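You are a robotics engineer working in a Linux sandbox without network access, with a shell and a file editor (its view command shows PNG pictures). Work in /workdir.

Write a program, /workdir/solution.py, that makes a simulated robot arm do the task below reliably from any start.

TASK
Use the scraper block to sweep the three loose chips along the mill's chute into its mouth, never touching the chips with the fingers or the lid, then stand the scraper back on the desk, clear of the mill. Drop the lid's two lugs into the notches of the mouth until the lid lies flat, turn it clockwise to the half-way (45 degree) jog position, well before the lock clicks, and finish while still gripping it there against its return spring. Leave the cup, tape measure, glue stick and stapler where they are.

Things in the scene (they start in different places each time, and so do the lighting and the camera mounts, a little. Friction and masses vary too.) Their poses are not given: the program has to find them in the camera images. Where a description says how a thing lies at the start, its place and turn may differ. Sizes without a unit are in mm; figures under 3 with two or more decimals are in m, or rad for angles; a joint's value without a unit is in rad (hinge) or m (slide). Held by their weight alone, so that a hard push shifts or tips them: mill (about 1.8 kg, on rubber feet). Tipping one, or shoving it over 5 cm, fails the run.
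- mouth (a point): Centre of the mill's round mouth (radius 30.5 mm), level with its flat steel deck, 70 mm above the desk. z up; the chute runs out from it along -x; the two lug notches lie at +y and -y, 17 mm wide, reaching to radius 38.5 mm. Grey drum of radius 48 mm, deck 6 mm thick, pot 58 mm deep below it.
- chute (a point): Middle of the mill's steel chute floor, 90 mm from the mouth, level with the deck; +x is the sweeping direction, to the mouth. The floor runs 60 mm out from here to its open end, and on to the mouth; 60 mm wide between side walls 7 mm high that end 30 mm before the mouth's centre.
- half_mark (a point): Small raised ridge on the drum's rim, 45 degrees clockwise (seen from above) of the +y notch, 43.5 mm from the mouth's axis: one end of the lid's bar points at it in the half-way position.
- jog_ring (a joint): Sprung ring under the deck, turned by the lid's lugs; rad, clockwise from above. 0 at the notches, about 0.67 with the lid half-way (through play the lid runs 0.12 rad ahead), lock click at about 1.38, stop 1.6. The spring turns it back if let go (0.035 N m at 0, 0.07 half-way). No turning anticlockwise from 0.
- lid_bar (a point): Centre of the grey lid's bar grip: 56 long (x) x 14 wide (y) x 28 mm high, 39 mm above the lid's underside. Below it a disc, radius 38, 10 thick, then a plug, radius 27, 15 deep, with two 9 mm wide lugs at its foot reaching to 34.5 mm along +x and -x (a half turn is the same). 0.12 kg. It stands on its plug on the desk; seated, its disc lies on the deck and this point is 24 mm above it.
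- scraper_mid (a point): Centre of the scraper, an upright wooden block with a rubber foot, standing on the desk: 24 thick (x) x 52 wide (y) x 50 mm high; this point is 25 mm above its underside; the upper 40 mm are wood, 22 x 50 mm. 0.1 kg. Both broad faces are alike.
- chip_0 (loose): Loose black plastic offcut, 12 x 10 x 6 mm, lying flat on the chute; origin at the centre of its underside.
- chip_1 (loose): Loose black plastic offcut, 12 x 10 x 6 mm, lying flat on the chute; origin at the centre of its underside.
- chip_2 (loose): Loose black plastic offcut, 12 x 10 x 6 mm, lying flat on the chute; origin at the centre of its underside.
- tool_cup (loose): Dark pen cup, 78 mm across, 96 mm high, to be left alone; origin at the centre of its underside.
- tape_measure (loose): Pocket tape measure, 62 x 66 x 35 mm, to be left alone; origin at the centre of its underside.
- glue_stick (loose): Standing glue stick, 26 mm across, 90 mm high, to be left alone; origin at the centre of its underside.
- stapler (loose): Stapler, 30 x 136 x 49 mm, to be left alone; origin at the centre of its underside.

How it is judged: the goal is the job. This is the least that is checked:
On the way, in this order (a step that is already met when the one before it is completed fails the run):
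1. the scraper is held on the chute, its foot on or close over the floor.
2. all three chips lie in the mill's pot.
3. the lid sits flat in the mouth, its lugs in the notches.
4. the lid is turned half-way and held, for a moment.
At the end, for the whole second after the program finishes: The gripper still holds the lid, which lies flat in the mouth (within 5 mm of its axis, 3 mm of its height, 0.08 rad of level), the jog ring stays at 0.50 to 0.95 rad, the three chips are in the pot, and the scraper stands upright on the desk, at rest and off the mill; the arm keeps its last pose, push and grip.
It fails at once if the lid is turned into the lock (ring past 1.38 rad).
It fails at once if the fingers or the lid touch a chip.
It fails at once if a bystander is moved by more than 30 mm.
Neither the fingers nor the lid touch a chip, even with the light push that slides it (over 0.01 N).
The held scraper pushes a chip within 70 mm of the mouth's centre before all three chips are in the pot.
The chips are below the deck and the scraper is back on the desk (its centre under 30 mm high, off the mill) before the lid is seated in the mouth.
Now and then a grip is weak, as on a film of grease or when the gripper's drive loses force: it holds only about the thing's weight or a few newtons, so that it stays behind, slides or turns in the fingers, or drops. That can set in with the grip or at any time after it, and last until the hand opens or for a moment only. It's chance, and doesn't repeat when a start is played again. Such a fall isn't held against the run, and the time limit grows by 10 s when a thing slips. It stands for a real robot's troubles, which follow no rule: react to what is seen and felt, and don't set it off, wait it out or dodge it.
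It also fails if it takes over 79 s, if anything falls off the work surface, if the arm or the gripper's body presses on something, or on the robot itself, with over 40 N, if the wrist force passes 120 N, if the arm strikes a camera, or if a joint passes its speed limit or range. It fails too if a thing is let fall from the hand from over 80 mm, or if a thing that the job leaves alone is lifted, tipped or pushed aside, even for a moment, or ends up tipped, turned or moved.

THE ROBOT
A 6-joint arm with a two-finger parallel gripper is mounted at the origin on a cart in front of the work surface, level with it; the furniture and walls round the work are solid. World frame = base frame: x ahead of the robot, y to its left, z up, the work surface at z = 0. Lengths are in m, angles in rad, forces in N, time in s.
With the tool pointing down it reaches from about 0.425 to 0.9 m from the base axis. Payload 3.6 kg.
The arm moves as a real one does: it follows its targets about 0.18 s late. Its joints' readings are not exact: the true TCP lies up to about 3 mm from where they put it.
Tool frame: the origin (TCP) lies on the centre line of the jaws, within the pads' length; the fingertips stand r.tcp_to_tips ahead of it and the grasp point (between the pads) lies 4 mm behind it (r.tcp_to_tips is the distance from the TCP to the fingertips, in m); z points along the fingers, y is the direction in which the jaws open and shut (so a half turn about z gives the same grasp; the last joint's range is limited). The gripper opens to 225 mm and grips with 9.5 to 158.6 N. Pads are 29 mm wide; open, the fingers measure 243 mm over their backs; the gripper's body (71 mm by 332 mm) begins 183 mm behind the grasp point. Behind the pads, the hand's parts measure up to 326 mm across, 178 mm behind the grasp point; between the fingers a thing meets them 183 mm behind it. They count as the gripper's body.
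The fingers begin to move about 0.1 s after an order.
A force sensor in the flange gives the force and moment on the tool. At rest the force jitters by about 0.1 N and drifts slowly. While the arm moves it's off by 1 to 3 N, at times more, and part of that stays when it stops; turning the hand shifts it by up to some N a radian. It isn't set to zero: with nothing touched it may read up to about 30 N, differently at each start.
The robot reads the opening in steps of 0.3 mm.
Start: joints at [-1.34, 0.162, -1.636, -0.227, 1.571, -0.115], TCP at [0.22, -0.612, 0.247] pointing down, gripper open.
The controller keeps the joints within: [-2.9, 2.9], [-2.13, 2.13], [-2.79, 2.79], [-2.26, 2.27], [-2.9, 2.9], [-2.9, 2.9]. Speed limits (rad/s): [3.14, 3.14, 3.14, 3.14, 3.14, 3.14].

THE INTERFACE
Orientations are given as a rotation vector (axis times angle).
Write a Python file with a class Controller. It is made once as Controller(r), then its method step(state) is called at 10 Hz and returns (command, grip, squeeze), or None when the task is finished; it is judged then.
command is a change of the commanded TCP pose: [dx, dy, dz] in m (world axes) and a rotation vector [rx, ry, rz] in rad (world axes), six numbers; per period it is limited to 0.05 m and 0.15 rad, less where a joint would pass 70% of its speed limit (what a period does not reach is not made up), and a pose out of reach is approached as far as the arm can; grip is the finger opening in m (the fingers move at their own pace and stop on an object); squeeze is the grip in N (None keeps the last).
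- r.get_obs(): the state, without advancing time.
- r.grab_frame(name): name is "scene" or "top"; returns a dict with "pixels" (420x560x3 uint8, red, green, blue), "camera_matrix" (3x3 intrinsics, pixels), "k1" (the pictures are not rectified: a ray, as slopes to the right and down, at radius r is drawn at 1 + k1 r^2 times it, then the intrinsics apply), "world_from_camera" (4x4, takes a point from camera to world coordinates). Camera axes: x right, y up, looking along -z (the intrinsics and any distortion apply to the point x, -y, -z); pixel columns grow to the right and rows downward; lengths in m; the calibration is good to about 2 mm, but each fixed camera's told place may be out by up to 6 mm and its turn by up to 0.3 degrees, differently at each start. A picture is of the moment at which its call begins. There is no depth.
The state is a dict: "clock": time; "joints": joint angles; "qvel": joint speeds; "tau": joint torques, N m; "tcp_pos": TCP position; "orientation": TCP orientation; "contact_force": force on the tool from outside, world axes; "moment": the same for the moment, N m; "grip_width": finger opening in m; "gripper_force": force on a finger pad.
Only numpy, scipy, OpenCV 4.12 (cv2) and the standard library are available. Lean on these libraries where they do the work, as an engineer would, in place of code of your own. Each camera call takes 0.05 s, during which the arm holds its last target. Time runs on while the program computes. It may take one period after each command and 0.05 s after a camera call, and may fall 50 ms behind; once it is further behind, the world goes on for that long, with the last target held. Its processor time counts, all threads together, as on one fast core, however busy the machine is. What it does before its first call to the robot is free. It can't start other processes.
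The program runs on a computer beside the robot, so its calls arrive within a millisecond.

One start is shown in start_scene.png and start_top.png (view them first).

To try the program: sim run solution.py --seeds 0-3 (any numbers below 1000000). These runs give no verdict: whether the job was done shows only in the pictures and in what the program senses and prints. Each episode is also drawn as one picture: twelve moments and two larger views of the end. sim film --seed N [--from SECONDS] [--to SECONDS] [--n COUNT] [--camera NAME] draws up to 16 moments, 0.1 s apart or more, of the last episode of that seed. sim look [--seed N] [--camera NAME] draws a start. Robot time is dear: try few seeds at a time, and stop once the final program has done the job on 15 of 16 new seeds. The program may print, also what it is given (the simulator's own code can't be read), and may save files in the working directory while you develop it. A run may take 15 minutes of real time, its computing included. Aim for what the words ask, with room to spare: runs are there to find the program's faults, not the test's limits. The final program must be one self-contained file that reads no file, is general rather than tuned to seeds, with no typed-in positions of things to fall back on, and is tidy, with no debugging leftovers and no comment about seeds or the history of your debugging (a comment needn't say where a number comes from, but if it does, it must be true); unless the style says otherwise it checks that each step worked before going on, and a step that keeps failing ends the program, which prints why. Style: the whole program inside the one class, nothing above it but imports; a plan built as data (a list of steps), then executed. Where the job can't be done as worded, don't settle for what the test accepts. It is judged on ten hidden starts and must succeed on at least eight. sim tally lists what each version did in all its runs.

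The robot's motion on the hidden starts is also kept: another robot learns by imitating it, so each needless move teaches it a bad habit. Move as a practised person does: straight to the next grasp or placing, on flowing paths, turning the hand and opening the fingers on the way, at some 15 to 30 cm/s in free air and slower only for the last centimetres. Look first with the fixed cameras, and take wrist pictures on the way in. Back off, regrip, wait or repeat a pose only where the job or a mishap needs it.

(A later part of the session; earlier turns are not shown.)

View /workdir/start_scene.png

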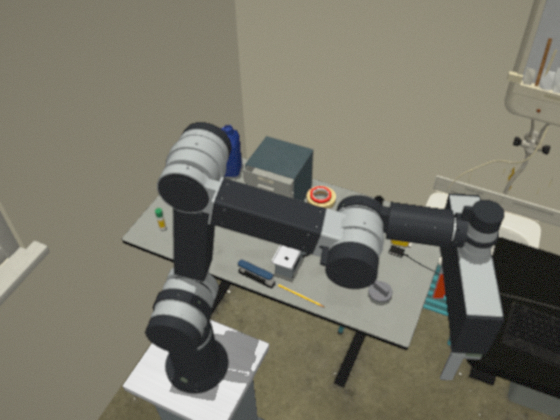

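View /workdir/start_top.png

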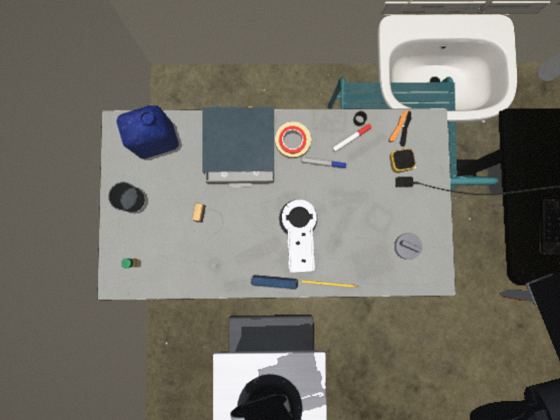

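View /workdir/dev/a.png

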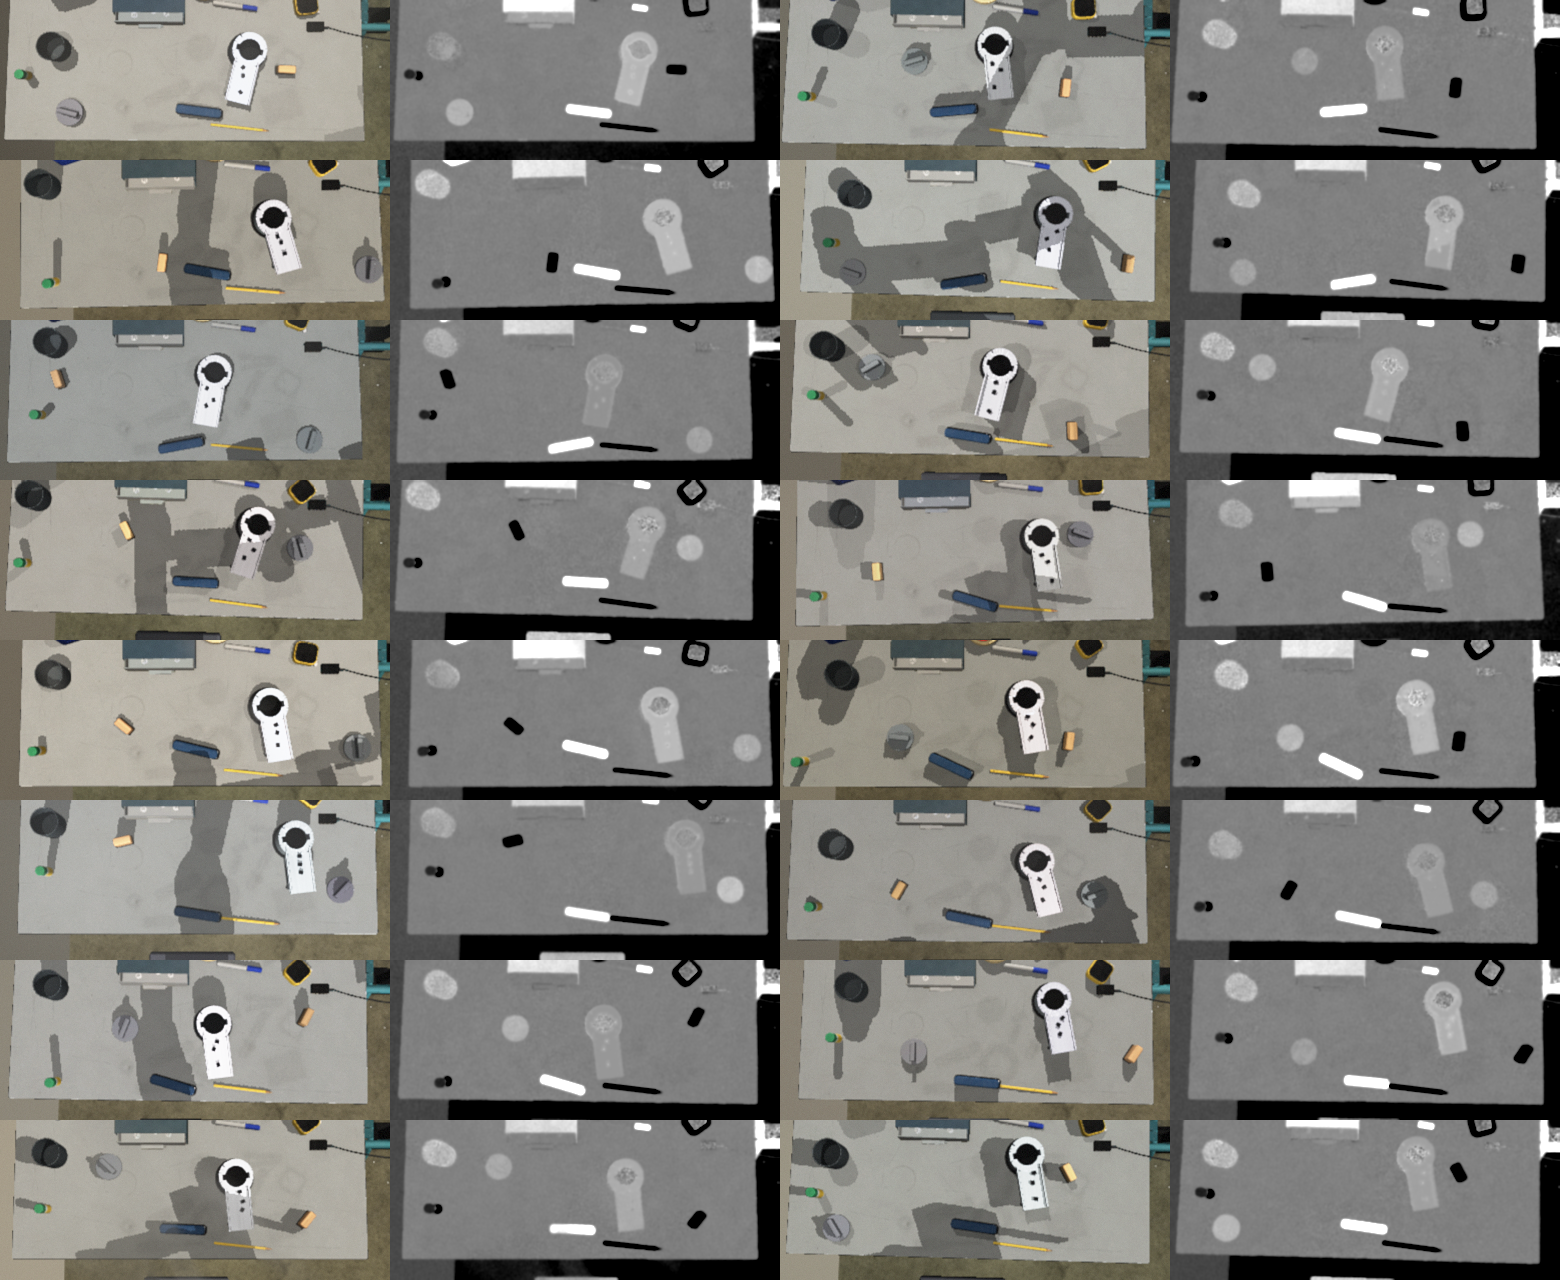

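```bash
cd /workdir; cat > dev/common.py <<'E'
import cv2,numpy as np,pickle,glob
def look(i):
    T=np.eye(4); a=.066
    T[:3,:3]=[[0,np.cos(a),-np.sin(a)],[-1,0,0],[0,np.sin(a),np.cos(a)]]; T[:3,3]=[.445,-.02,1.4]
    return dict(pixels=cv2.imread(f'/workdir/dev/looks/t{i}.png')[:,:,::-1].copy(),camera_matrix=np.array([[488.486,0,280.83],[0,488.486,205.96],[0,0,1]]),k1=0.00487,world_from_camera=T)
def proj(f,P):
    T=f['world_from_camera'];c=(P-T[:3,3])@T[:3,:3]
    u=np.stack([c[...,0],-c[...,1]],-1)/-c[...,2:3]
    u=u*(1+f['k1']*(u**2).sum(-1,keepdims=True));K=f['camera_matrix']
    return u*[K[0,0],K[1,1]]+K[:2,2]
def sheet(ims,n,path):
    ims=list(ims)
    while len(ims)%n: ims.append(np.zeros_like(ims[0]))
    cv2.imwrite(path,np.vstack([np.hstack(ims[i:i+n]) for i in range(0,len(ims),n)]))
E
cat > dev/t2.py <<'E'
from common import *
L=[];S=[]
for i in range(100,180):
    im=look(i)['pixels']
    f=np.log(cv2.GaussianBlur(im.astype(np.float32),(0,0),.7)+5)
    c=f[...,2]-f[...,1]*0.7-f[...,0]*.3; c-=np.median(c[150:290,120:440])
    g=im.mean(2)
    m=np.clip(c,-.03,.05)*(g>45)*(c<.25)
    y,x=np.mgrid[-18:19,-18:19];r=np.hypot(x,y)
    k=(r<12)/(r<12).sum()-((r>15)&(r<18))/((r>15)&(r<18)).sum()
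    s=cv2.filter2D(m.astype(np.float32),-1,k); s[:170]=0;s[295:]=0;s[:,:130]=0;s[:,465:]=0
    s[cv2.erode(cv2.blur(g,(9,9)),np.ones((15,15)))<55]=0
    v,u=np.unravel_index(s.argmax(),s.shape)
    p=im[v-19:v+20,u-19:u+20,::-1].astype(float);p=np.clip(p/np.percentile(p,90)*220,0,255).astype(np.uint8)
    L.append(cv2.resize(p,None,fx=5,fy=5,interpolation=cv2.INTER_CUBIC))
    s=cv2.blur(np.clip(-c,0,.4),(7,7));s=cv2.erode(s,np.ones((3,3)));s[:175]=0;s[290:]=0;s[:,:135]=0;s[:,455:]=0
    v,u=np.unravel_index(s.argmax(),s.shape)
    S.append(cv2.resize(im[v-19:v+20,u-19:u+20,::-1],None,fx=5,fy=5,interpolation=cv2.INTER_CUBIC))
sheet(L,10,'a.png');sheet(S[:40],10,'b.png')
E
cd dev; python3 t2.py
```

View /workdir/dev/a.png

View /workdir/dev/b.png

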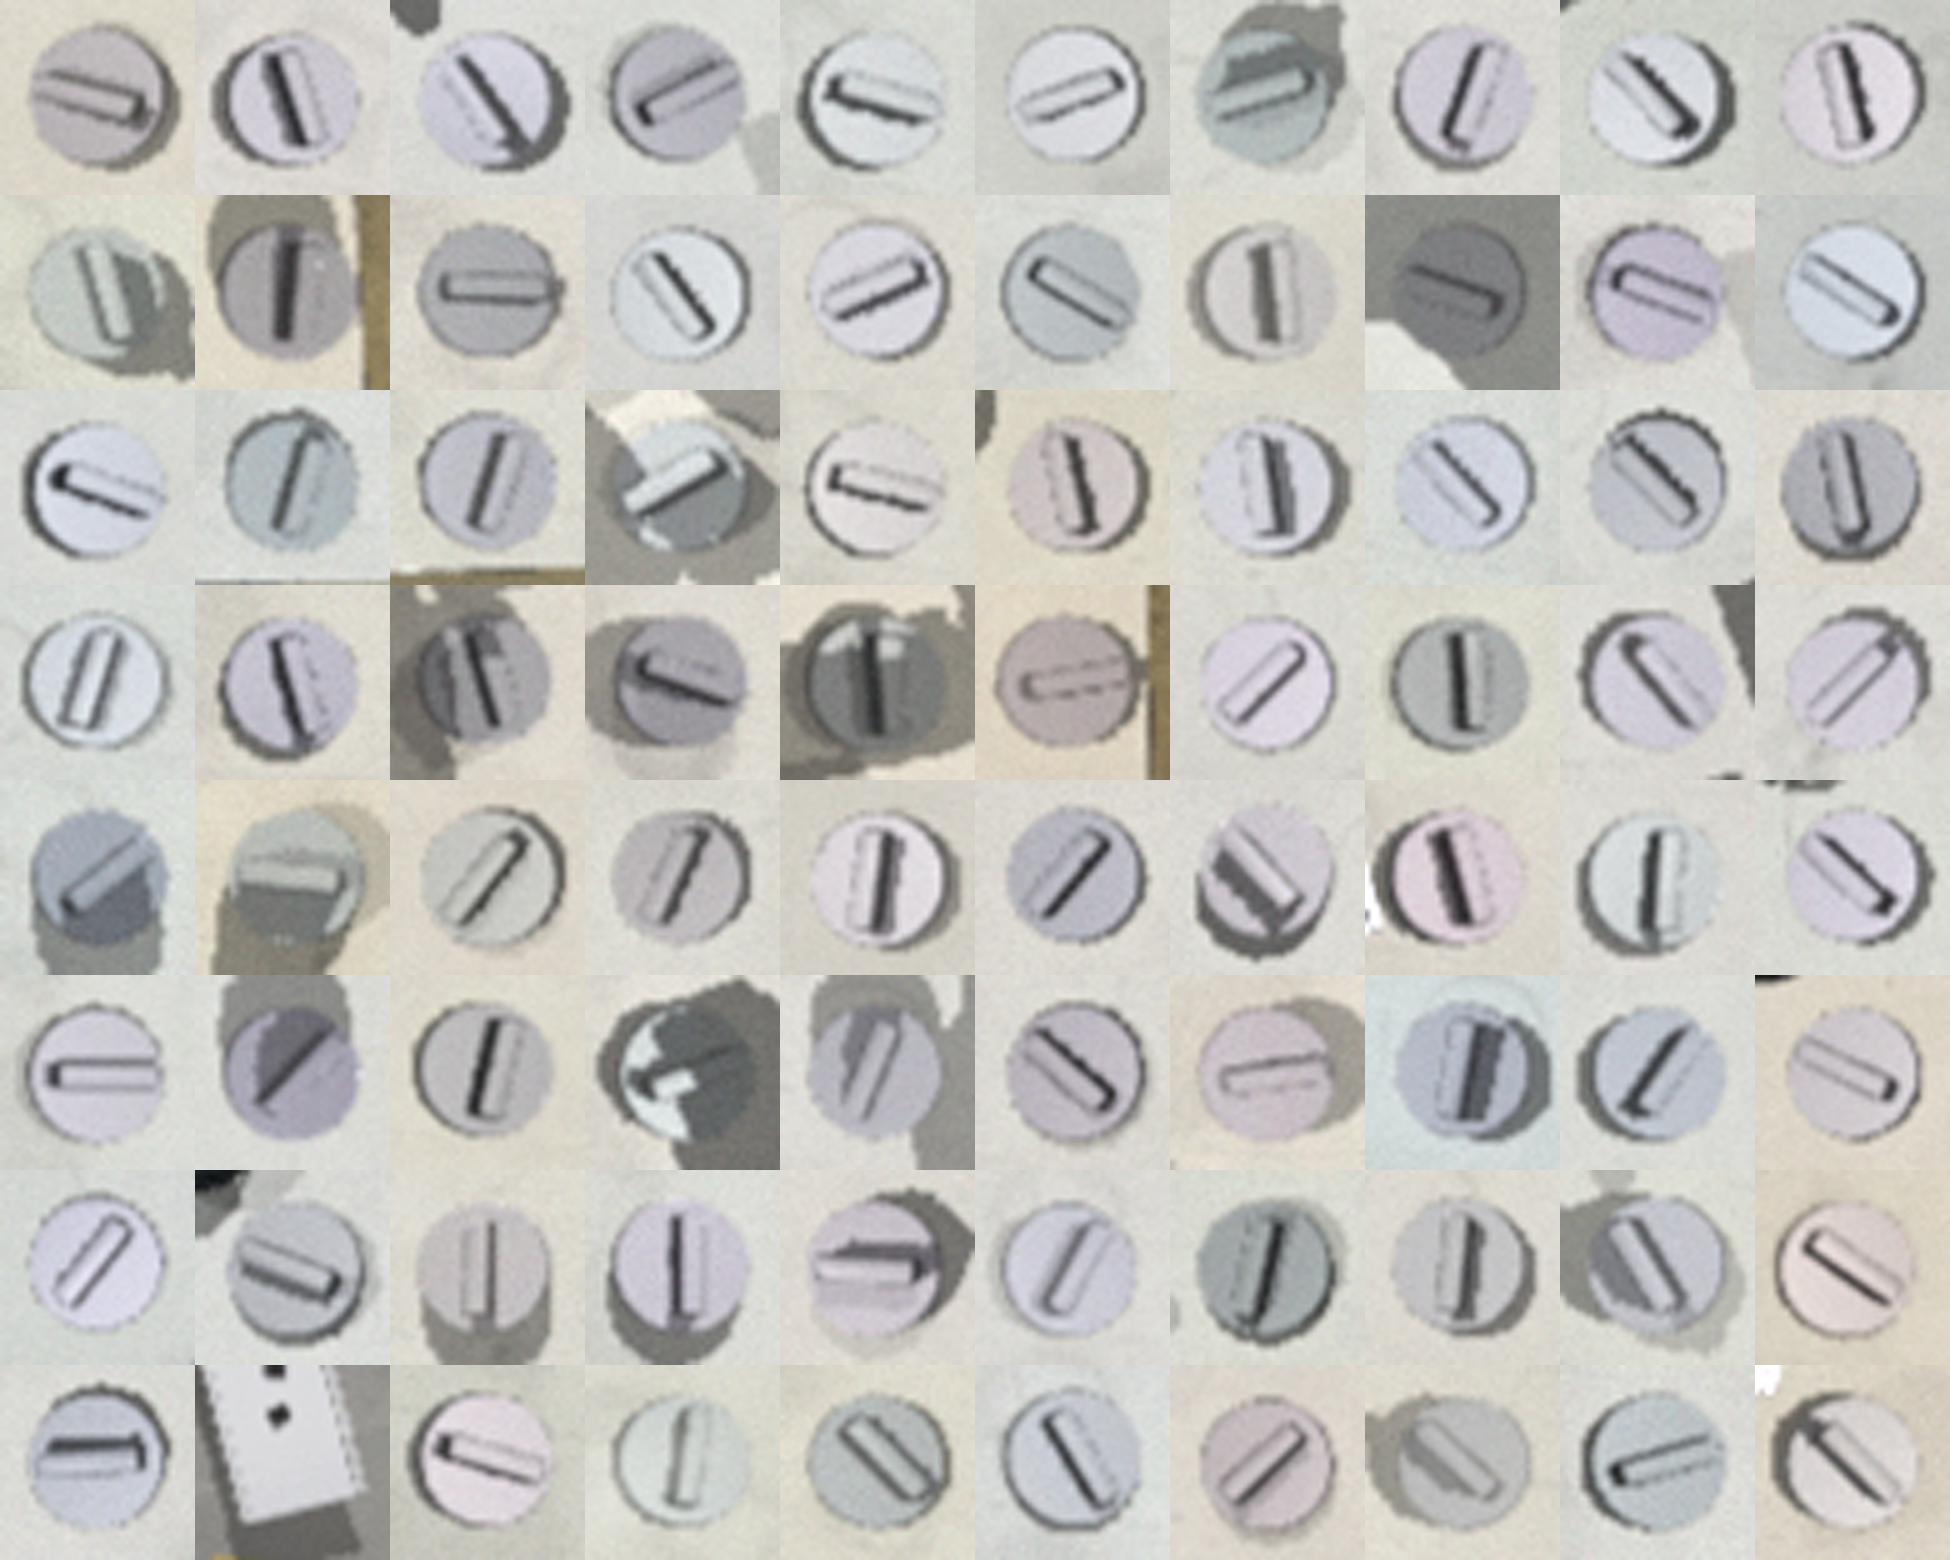

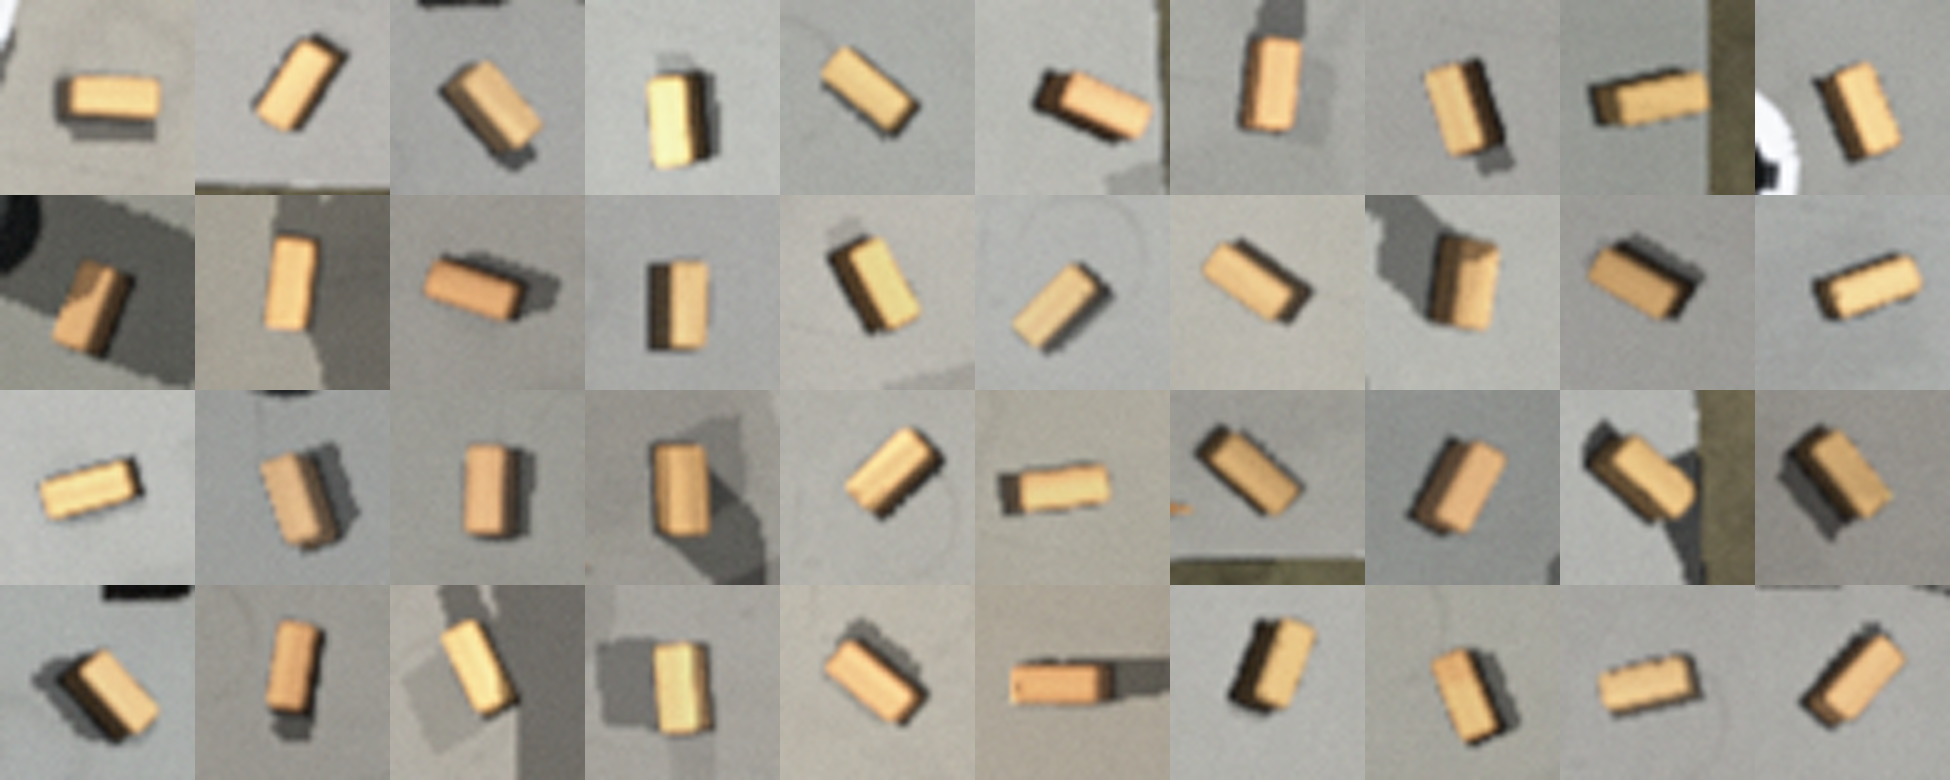

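```bash
cd /workdir/dev; cat > plate.py <<'E'
from common import *
import sys
from scipy.spatial.transform import Rotation as R
from scipy.optimize import least_squares
np.set_printoptions(precision=2,suppress=True,linewidth=200)
fr,log=pickle.load(open('s0.pkl','rb'))
def model(g):
    w,l,h=g; P=[];N=[]
    for s in(1,-1):
        for y in np.r_[np.linspace(-.15,-.06,10),np.linspace(.06,.15,10)]: P.append((s*w,y,-h));N.append((s,0,0))
        for x in np.linspace(-.027,.027,10): P.append((x,s*l,-h));N.append((0,s,0))
    return np.array(P),np.array(N,float)
def cam(f,c):
    T=f['world_from_camera'].copy();T[:3,:3]=R.from_rotvec(c[3:]).as_matrix()@T[:3,:3];T[:3,3]+=c[:3]
    return dict(f,world_from_camera=T)
def world(o,P): return R.from_rotvec(o['orientation']).apply(P)+o['tcp_pos']
F=[(n,o,f) for n,o,f in fr[2:]]
x=np.r_[.035,.16,.285,np.zeros(12)]
for reach in(7,4,2,1.5):
    M=[]
    for n,o,f in F:
        c=x[3:9] if n=='top' else x[9:]
        P,N=model(x[:3]);uv=proj(cam(f,c),world(o,P));tt=proj(cam(f,c),world(o,P+np.cross(N,[0,0,1])*.001))-uv
        d=np.c_[tt[:,1],-tt[:,0]];d/=np.linalg.norm(d,axis=1)[:,None]
        d*=np.sign(((proj(cam(f,c),world(o,P+N*.001))-uv)*d).sum(1))[:,None]
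        t=np.arange(-reach,reach+.01,.1);S=(uv[:,None]+t[None,:,None]*d[:,None]).astype(np.float32)
        g=f['pixels'].mean(2).astype(np.float32)
        pr=cv2.remap(g,(S+d[:,None]*-.5).astype(np.float32),None,cv2.INTER_CUBIC)-cv2.remap(g,(S+d[:,None]*.5).astype(np.float32),None,cv2.INTER_CUBIC)
        k=pr.argmax(1);ok=(pr.max(1)>20)&(k>0)&(k<len(t)-1)
        M.append((uv+t[k][:,None]*d,d,ok))
    def res(x,raw=False):
        r=[]
        for (n,o,f),(e,d,ok) in zip(F,M):
            c=x[3:9] if n=='top' else x[9:]
            q=((proj(cam(f,c),world(o,model(x[:3])[0]))-e)*d).sum(1)
            r.append(np.where(ok,q,np.nan) if raw else q[ok])
        return r if raw else np.concatenate(r+[x[3:]/np.tile([.004]*3+[.003]*3,2)*.5])
    x=least_squares(res,x,loss='cauchy',f_scale=.5,x_scale=.001).x;print(x*1000)
for (n,o,f),r in zip(F,res(x,True)):
    print(n,o['tcp_pos'],np.array([np.nanmedian(r[a:b]) for a,b in((0,10),(10,20),(20,30),(30,40),(40,50),(50,60))]),np.isfinite(r).sum())
E
python3 plate.py 2>/dev/null
```

```text
[ 33.98 159.   276.5  -10.69   0.79 -49.99  -2.4   -6.56   0.65  10.04   0.02   0.47 -31.22  -0.42  29.51]
[ 33.83 158.63 294.1    0.35   4.71 -36.2   -6.37   4.72   0.92  31.25  -0.82   0.51 -36.4   -2.27  41.45]
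[ 33.8  158.58 291.5    1.18   4.58 -38.85  -6.27   5.55   1.01  32.    -1.85   0.49 -36.66  -1.24  42.71]
[ 33.82 158.56 292.78   2.26   4.05 -37.62  -5.77   6.61   1.24  36.68  -1.14   0.47 -37.24  -0.71  43.74]
top [ 0.5  -0.35  0.13] [-0.34  0.3   0.16  0.39 -0.51 -0.34] 58
scene [ 0.5  -0.35  0.13] [  nan -0.19   nan   nan -0.53   nan] 10
top [ 0.55 -0.12  0.13] [-0.25  0.64  0.11  0.28 -0.55 -0.15] 60
scene [ 0.55 -0.12  0.13] [nan nan nan nan nan nan] 0
top [ 0.55 -0.12  0.13] [0.18 1.2  0.13 0.15  nan 0.01] 45
scene [ 0.55 -0.12  0.13] [ nan  nan  nan 0.34  nan  nan] 2
top [0.5  0.1  0.13] [-0.1   1.03 -0.01  0.17 -0.21  0.06] 58
scene [0.5  0.1  0.13] [  nan -0.66   nan   nan -0.42   nan] 13
top [0.48 0.3  0.13] [-0.48  0.72  0.07 -0.35 -1.1  -0.05] 58
scene [0.48 0.3  0.13] [-0.19   nan   nan -0.05   nan   nan] 14
top [ 0.62 -0.15  0.13] [  nan  0.38 -0.11   nan  0.05   nan] 30
scene [ 0.62 -0.15  0.13] [-0.46   nan   nan -1.18   nan -0.54] 12
top [ 0.35 -0.55  0.22] [-1.43   nan   nan  1.46   nan  0.17] 20
scene [ 0.35 -0.55  0.22] [-1.15   nan   nan   nan   nan   nan] 1
```

```bash
cd /workdir/dev; sed -i "s/ok=(pr.max(1)>20)/ok=(pr.max(1)>(20 if n=='top' else 12))/; s/x=np.r_\[.035,.16,.285,np.zeros(12)\]/x=np.r_[.034,.159,.27,np.zeros(15)]/; s/x\[9:\]/x[9:15]/g; s/R.from_rotvec(o\['orientation'\]).apply(P)/(R.from_rotvec(o['orientation'])*R.from_rotvec([0,0,Y[0]])).apply(P)/; s/^F=/Y=[0]\nF=/; s/^        r=\[\]/        r=[];Y[0]=x[15]/; s/np.concatenate(r+\[x\[3:\]\/np.tile(\[.004\]\*3+\[.003\]\*3,2)\*.5\])/np.concatenate([np.arcsinh(q*2)*.5 for q in r]+[x[3:]\/np.tile([.004]*3+[.003]*3,3)[:15]*.5])/; s/,loss='cauchy',f_scale=.5//" plate.py; cat >> plate.py <<'E'
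o_=[]
for (n,o,f),(e,d,ok) in zip(F,M):
    im=cv2.resize(f['pixels'][:,:,::-1],None,fx=3,fy=3,interpolation=cv2.INTER_CUBIC)
    uv=proj(cam(f,x[3:9] if n=='top' else x[9:15]),world(o,model(x[:3])[0]))
    for p,k in zip(uv,ok): cv2.circle(im,tuple(int(v) for v in p*3+1),1,(0,255,0) if k else (0,0,255),-1)
    c=np.clip((uv.mean(0)*3).astype(int),280,[1400,980]);o_.append(im[c[1]-280:c[1]+280,c[0]-280:c[0]+280])
sheet(o_[:6],3,'a.png')
E
python3 plate.py 2>&1 | grep -v -i warn
```

View /workdir/dev/a.png

```text
  print(n,o['tcp_pos'],np.array([np.nanmedian(r[a:b]) for a,b in((0,10),(10,20),(20,30),(30,40),(40,50),(50,60))]),np.isfinite(r).sum())
[ 33.71 158.71 312.88  -2.9   -2.68 -14.42   0.87   1.1   -1.65   5.77  -1.26  14.41  -3.91 -10.88   8.04  11.22   0.     0.  ]
[ 33.78 158.68 318.01  -1.97   0.18 -12.33  -2.07   2.11  -1.12   9.94  -0.43  12.24  -2.6  -11.79   6.19  11.51   0.     0.  ]
[ 33.76 158.7  319.73  -2.07   0.25 -10.53  -2.14   2.01  -1.07  11.46   0.12  10.48  -0.46 -11.32   3.64  11.51   0.     0.  ]
[ 33.76 158.69 319.97  -2.24   0.43 -10.29  -2.31   1.84  -1.08  10.68   0.86  10.25   0.78 -11.09   1.21  11.34   0.     0.  ]
top [ 0.5  -0.35  0.13] [ 0.13 -0.1   0.04  0.11 -0.06  0.1 ] 58
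scene [ 0.5  -0.35  0.13] [  nan -0.36 -0.84   nan -0.42   nan] 12
top [ 0.55 -0.12  0.13] [ 0.14  0.25 -0.11 -0.2  -0.12  0.14] 60
scene [ 0.55 -0.12  0.13] [ nan 0.06  nan  nan  nan 1.31] 2
top [ 0.55 -0.12  0.13] [ 0.28  0.46  0.19 -0.05   nan -0.06] 47
scene [ 0.55 -0.12  0.13] [0.35  nan  nan 0.9   nan  nan] 5
top [0.5  0.1  0.13] [-0.01  0.21  0.05  0.    0.59 -0.15] 58
scene [0.5  0.1  0.13] [nan nan nan nan nan nan] 0
top [0.48 0.3  0.13] [-0.6  -0.14 -0.15 -0.35 -0.26  0.01] 59
scene [0.48 0.3  0.13] [ nan  nan 0.44  nan  nan  nan] 1
top [ 0.62 -0.15  0.13] [  nan  0.2  -0.31   nan  0.09   nan] 30
scene [ 0.62 -0.15  0.13] [-1.11   nan   nan -0.27   nan  1.39] 8
top [ 0.35 -0.55  0.22] [-0.05   nan   nan  0.24   nan  0.14] 24
scene [ 0.35 -0.55  0.22] [ nan 1.77  nan  nan  nan  nan] 1
```

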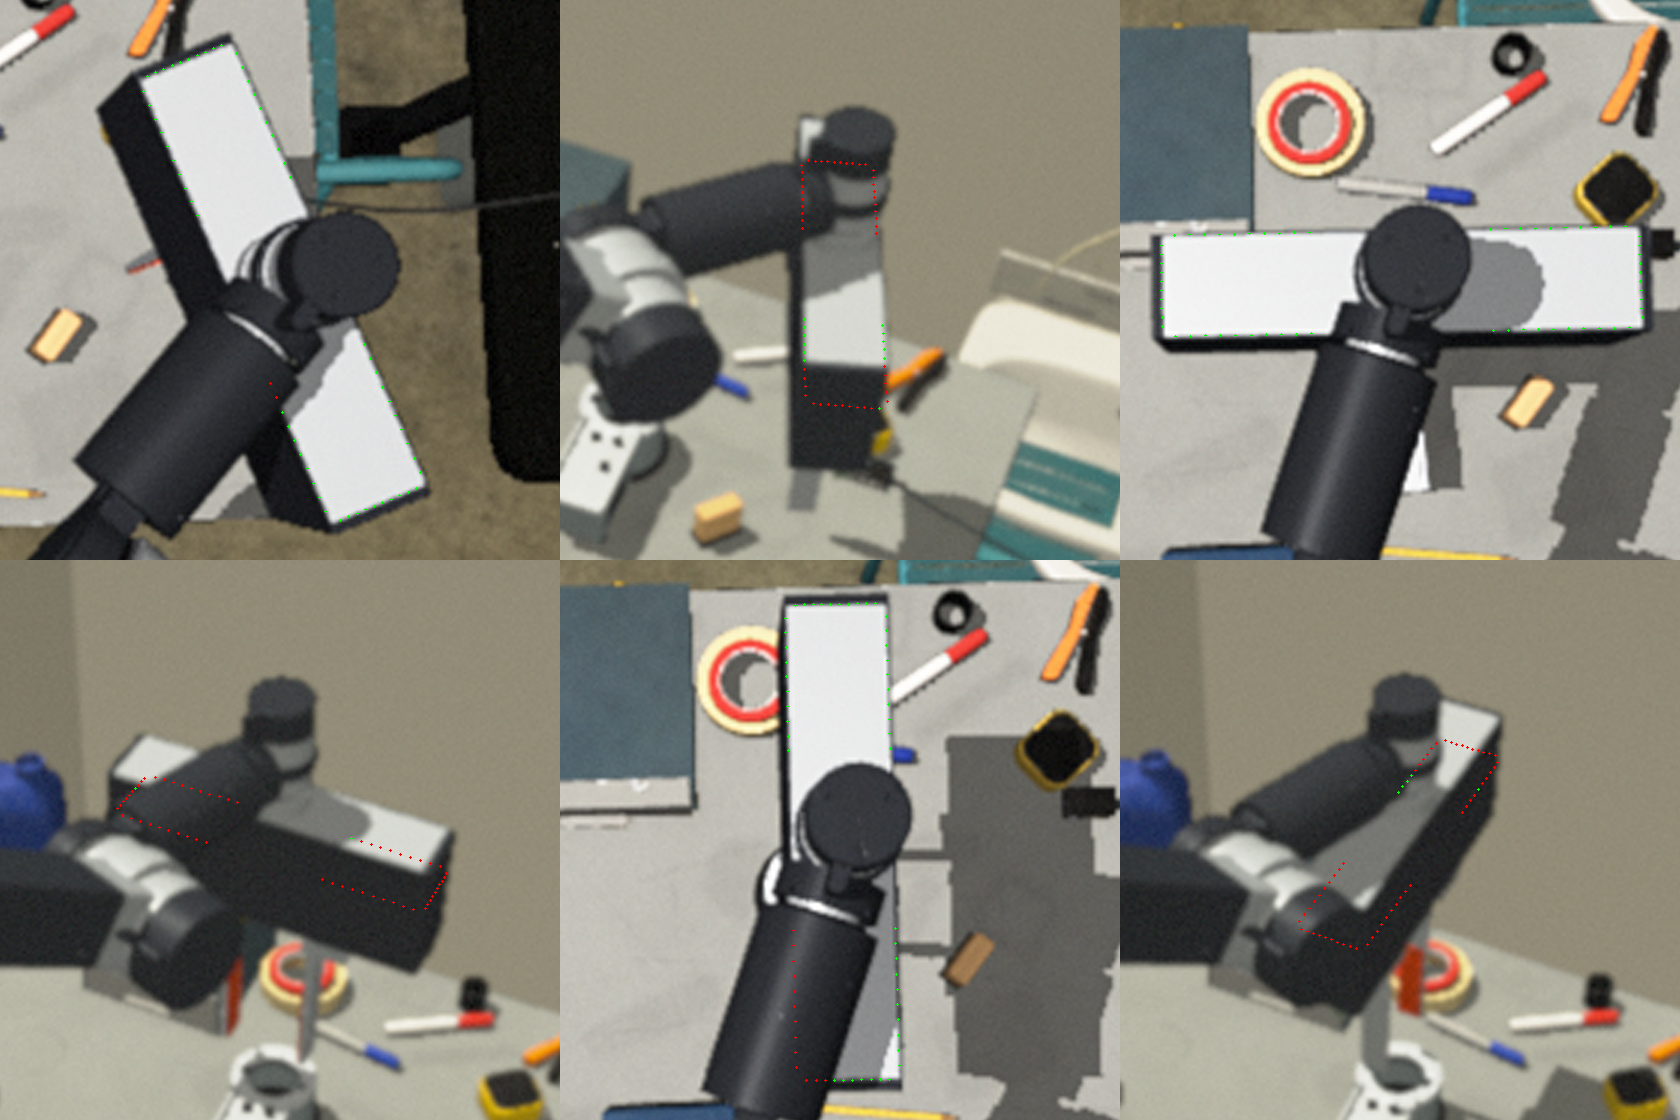

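```bash
cd /workdir/dev; sed -i "s/x=np.r_\[.034,.159,.27,/x=np.r_[.034,.159,.33,/" plate.py; python3 plate.py 2>/dev/null
```

```text
[ 33.9  158.77 327.72  -2.41   0.15  -2.48  -2.07   1.64  -1.01   2.46  -4.03   2.48  -3.3    0.38  -0.74  11.34   0.     0.  ]
[ 33.91 158.8  328.09  -2.56   0.18  -2.08  -2.08   1.52  -0.95   3.63  -5.56   2.09  -2.43   0.71  -0.13  11.54   0.     0.  ]
[ 33.89 158.81 327.99  -2.58   0.09  -2.21  -1.98   1.49  -0.99   3.58  -5.08   2.24  -2.6    0.79  -0.42  11.47   0.     0.  ]
[ 33.88 158.8  327.79  -2.5    0.07  -2.42  -1.97   1.55  -1.02   3.49  -4.59   2.43  -2.81   0.96  -0.7   11.44   0.     0.  ]
top [ 0.5  -0.35  0.13] [ 0.09 -0.05  0.09  0.15 -0.    0.1 ] 58
scene [ 0.5  -0.35  0.13] [  nan  0.31  0.1  -0.15 -0.33  0.  ] 39
top [ 0.55 -0.12  0.13] [ 0.24  0.35 -0.01 -0.1  -0.11  0.25] 60
scene [ 0.55 -0.12  0.13] [-0.1  -0.1  -0.2  -0.25 -0.3  -0.16] 49
top [ 0.55 -0.12  0.13] [ 0.29  0.54  0.3   0.01   nan -0.  ] 47
scene [ 0.55 -0.12  0.13] [-0.31 -0.53  0.4   0.1   0.23 -0.2 ] 40
top [0.5  0.1  0.13] [ 0.08  0.19  0.15  0.11  0.7  -0.1 ] 58
scene [0.5  0.1  0.13] [  nan -0.14 -0.29  0.   -0.02 -0.3 ] 39
top [0.48 0.3  0.13] [-0.51 -0.16 -0.01 -0.29 -0.2   0.01] 59
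scene [0.48 0.3  0.13] [-0.31 -0.1  -0.1  -0.29 -0.15 -0.2 ] 58
top [ 0.62 -0.15  0.13] [  nan  0.21 -0.3    nan  0.09   nan] 30
scene [ 0.62 -0.15  0.13] [-0.11  0.01 -0.2  -0.39 -0.11  0.7 ] 39
top [ 0.35 -0.55  0.22] [0.04  nan  nan 0.35  nan 0.2 ] 24
scene [ 0.35 -0.55  0.22] [  nan -0.26  0.05  0.1   0.05   nan] 29
```

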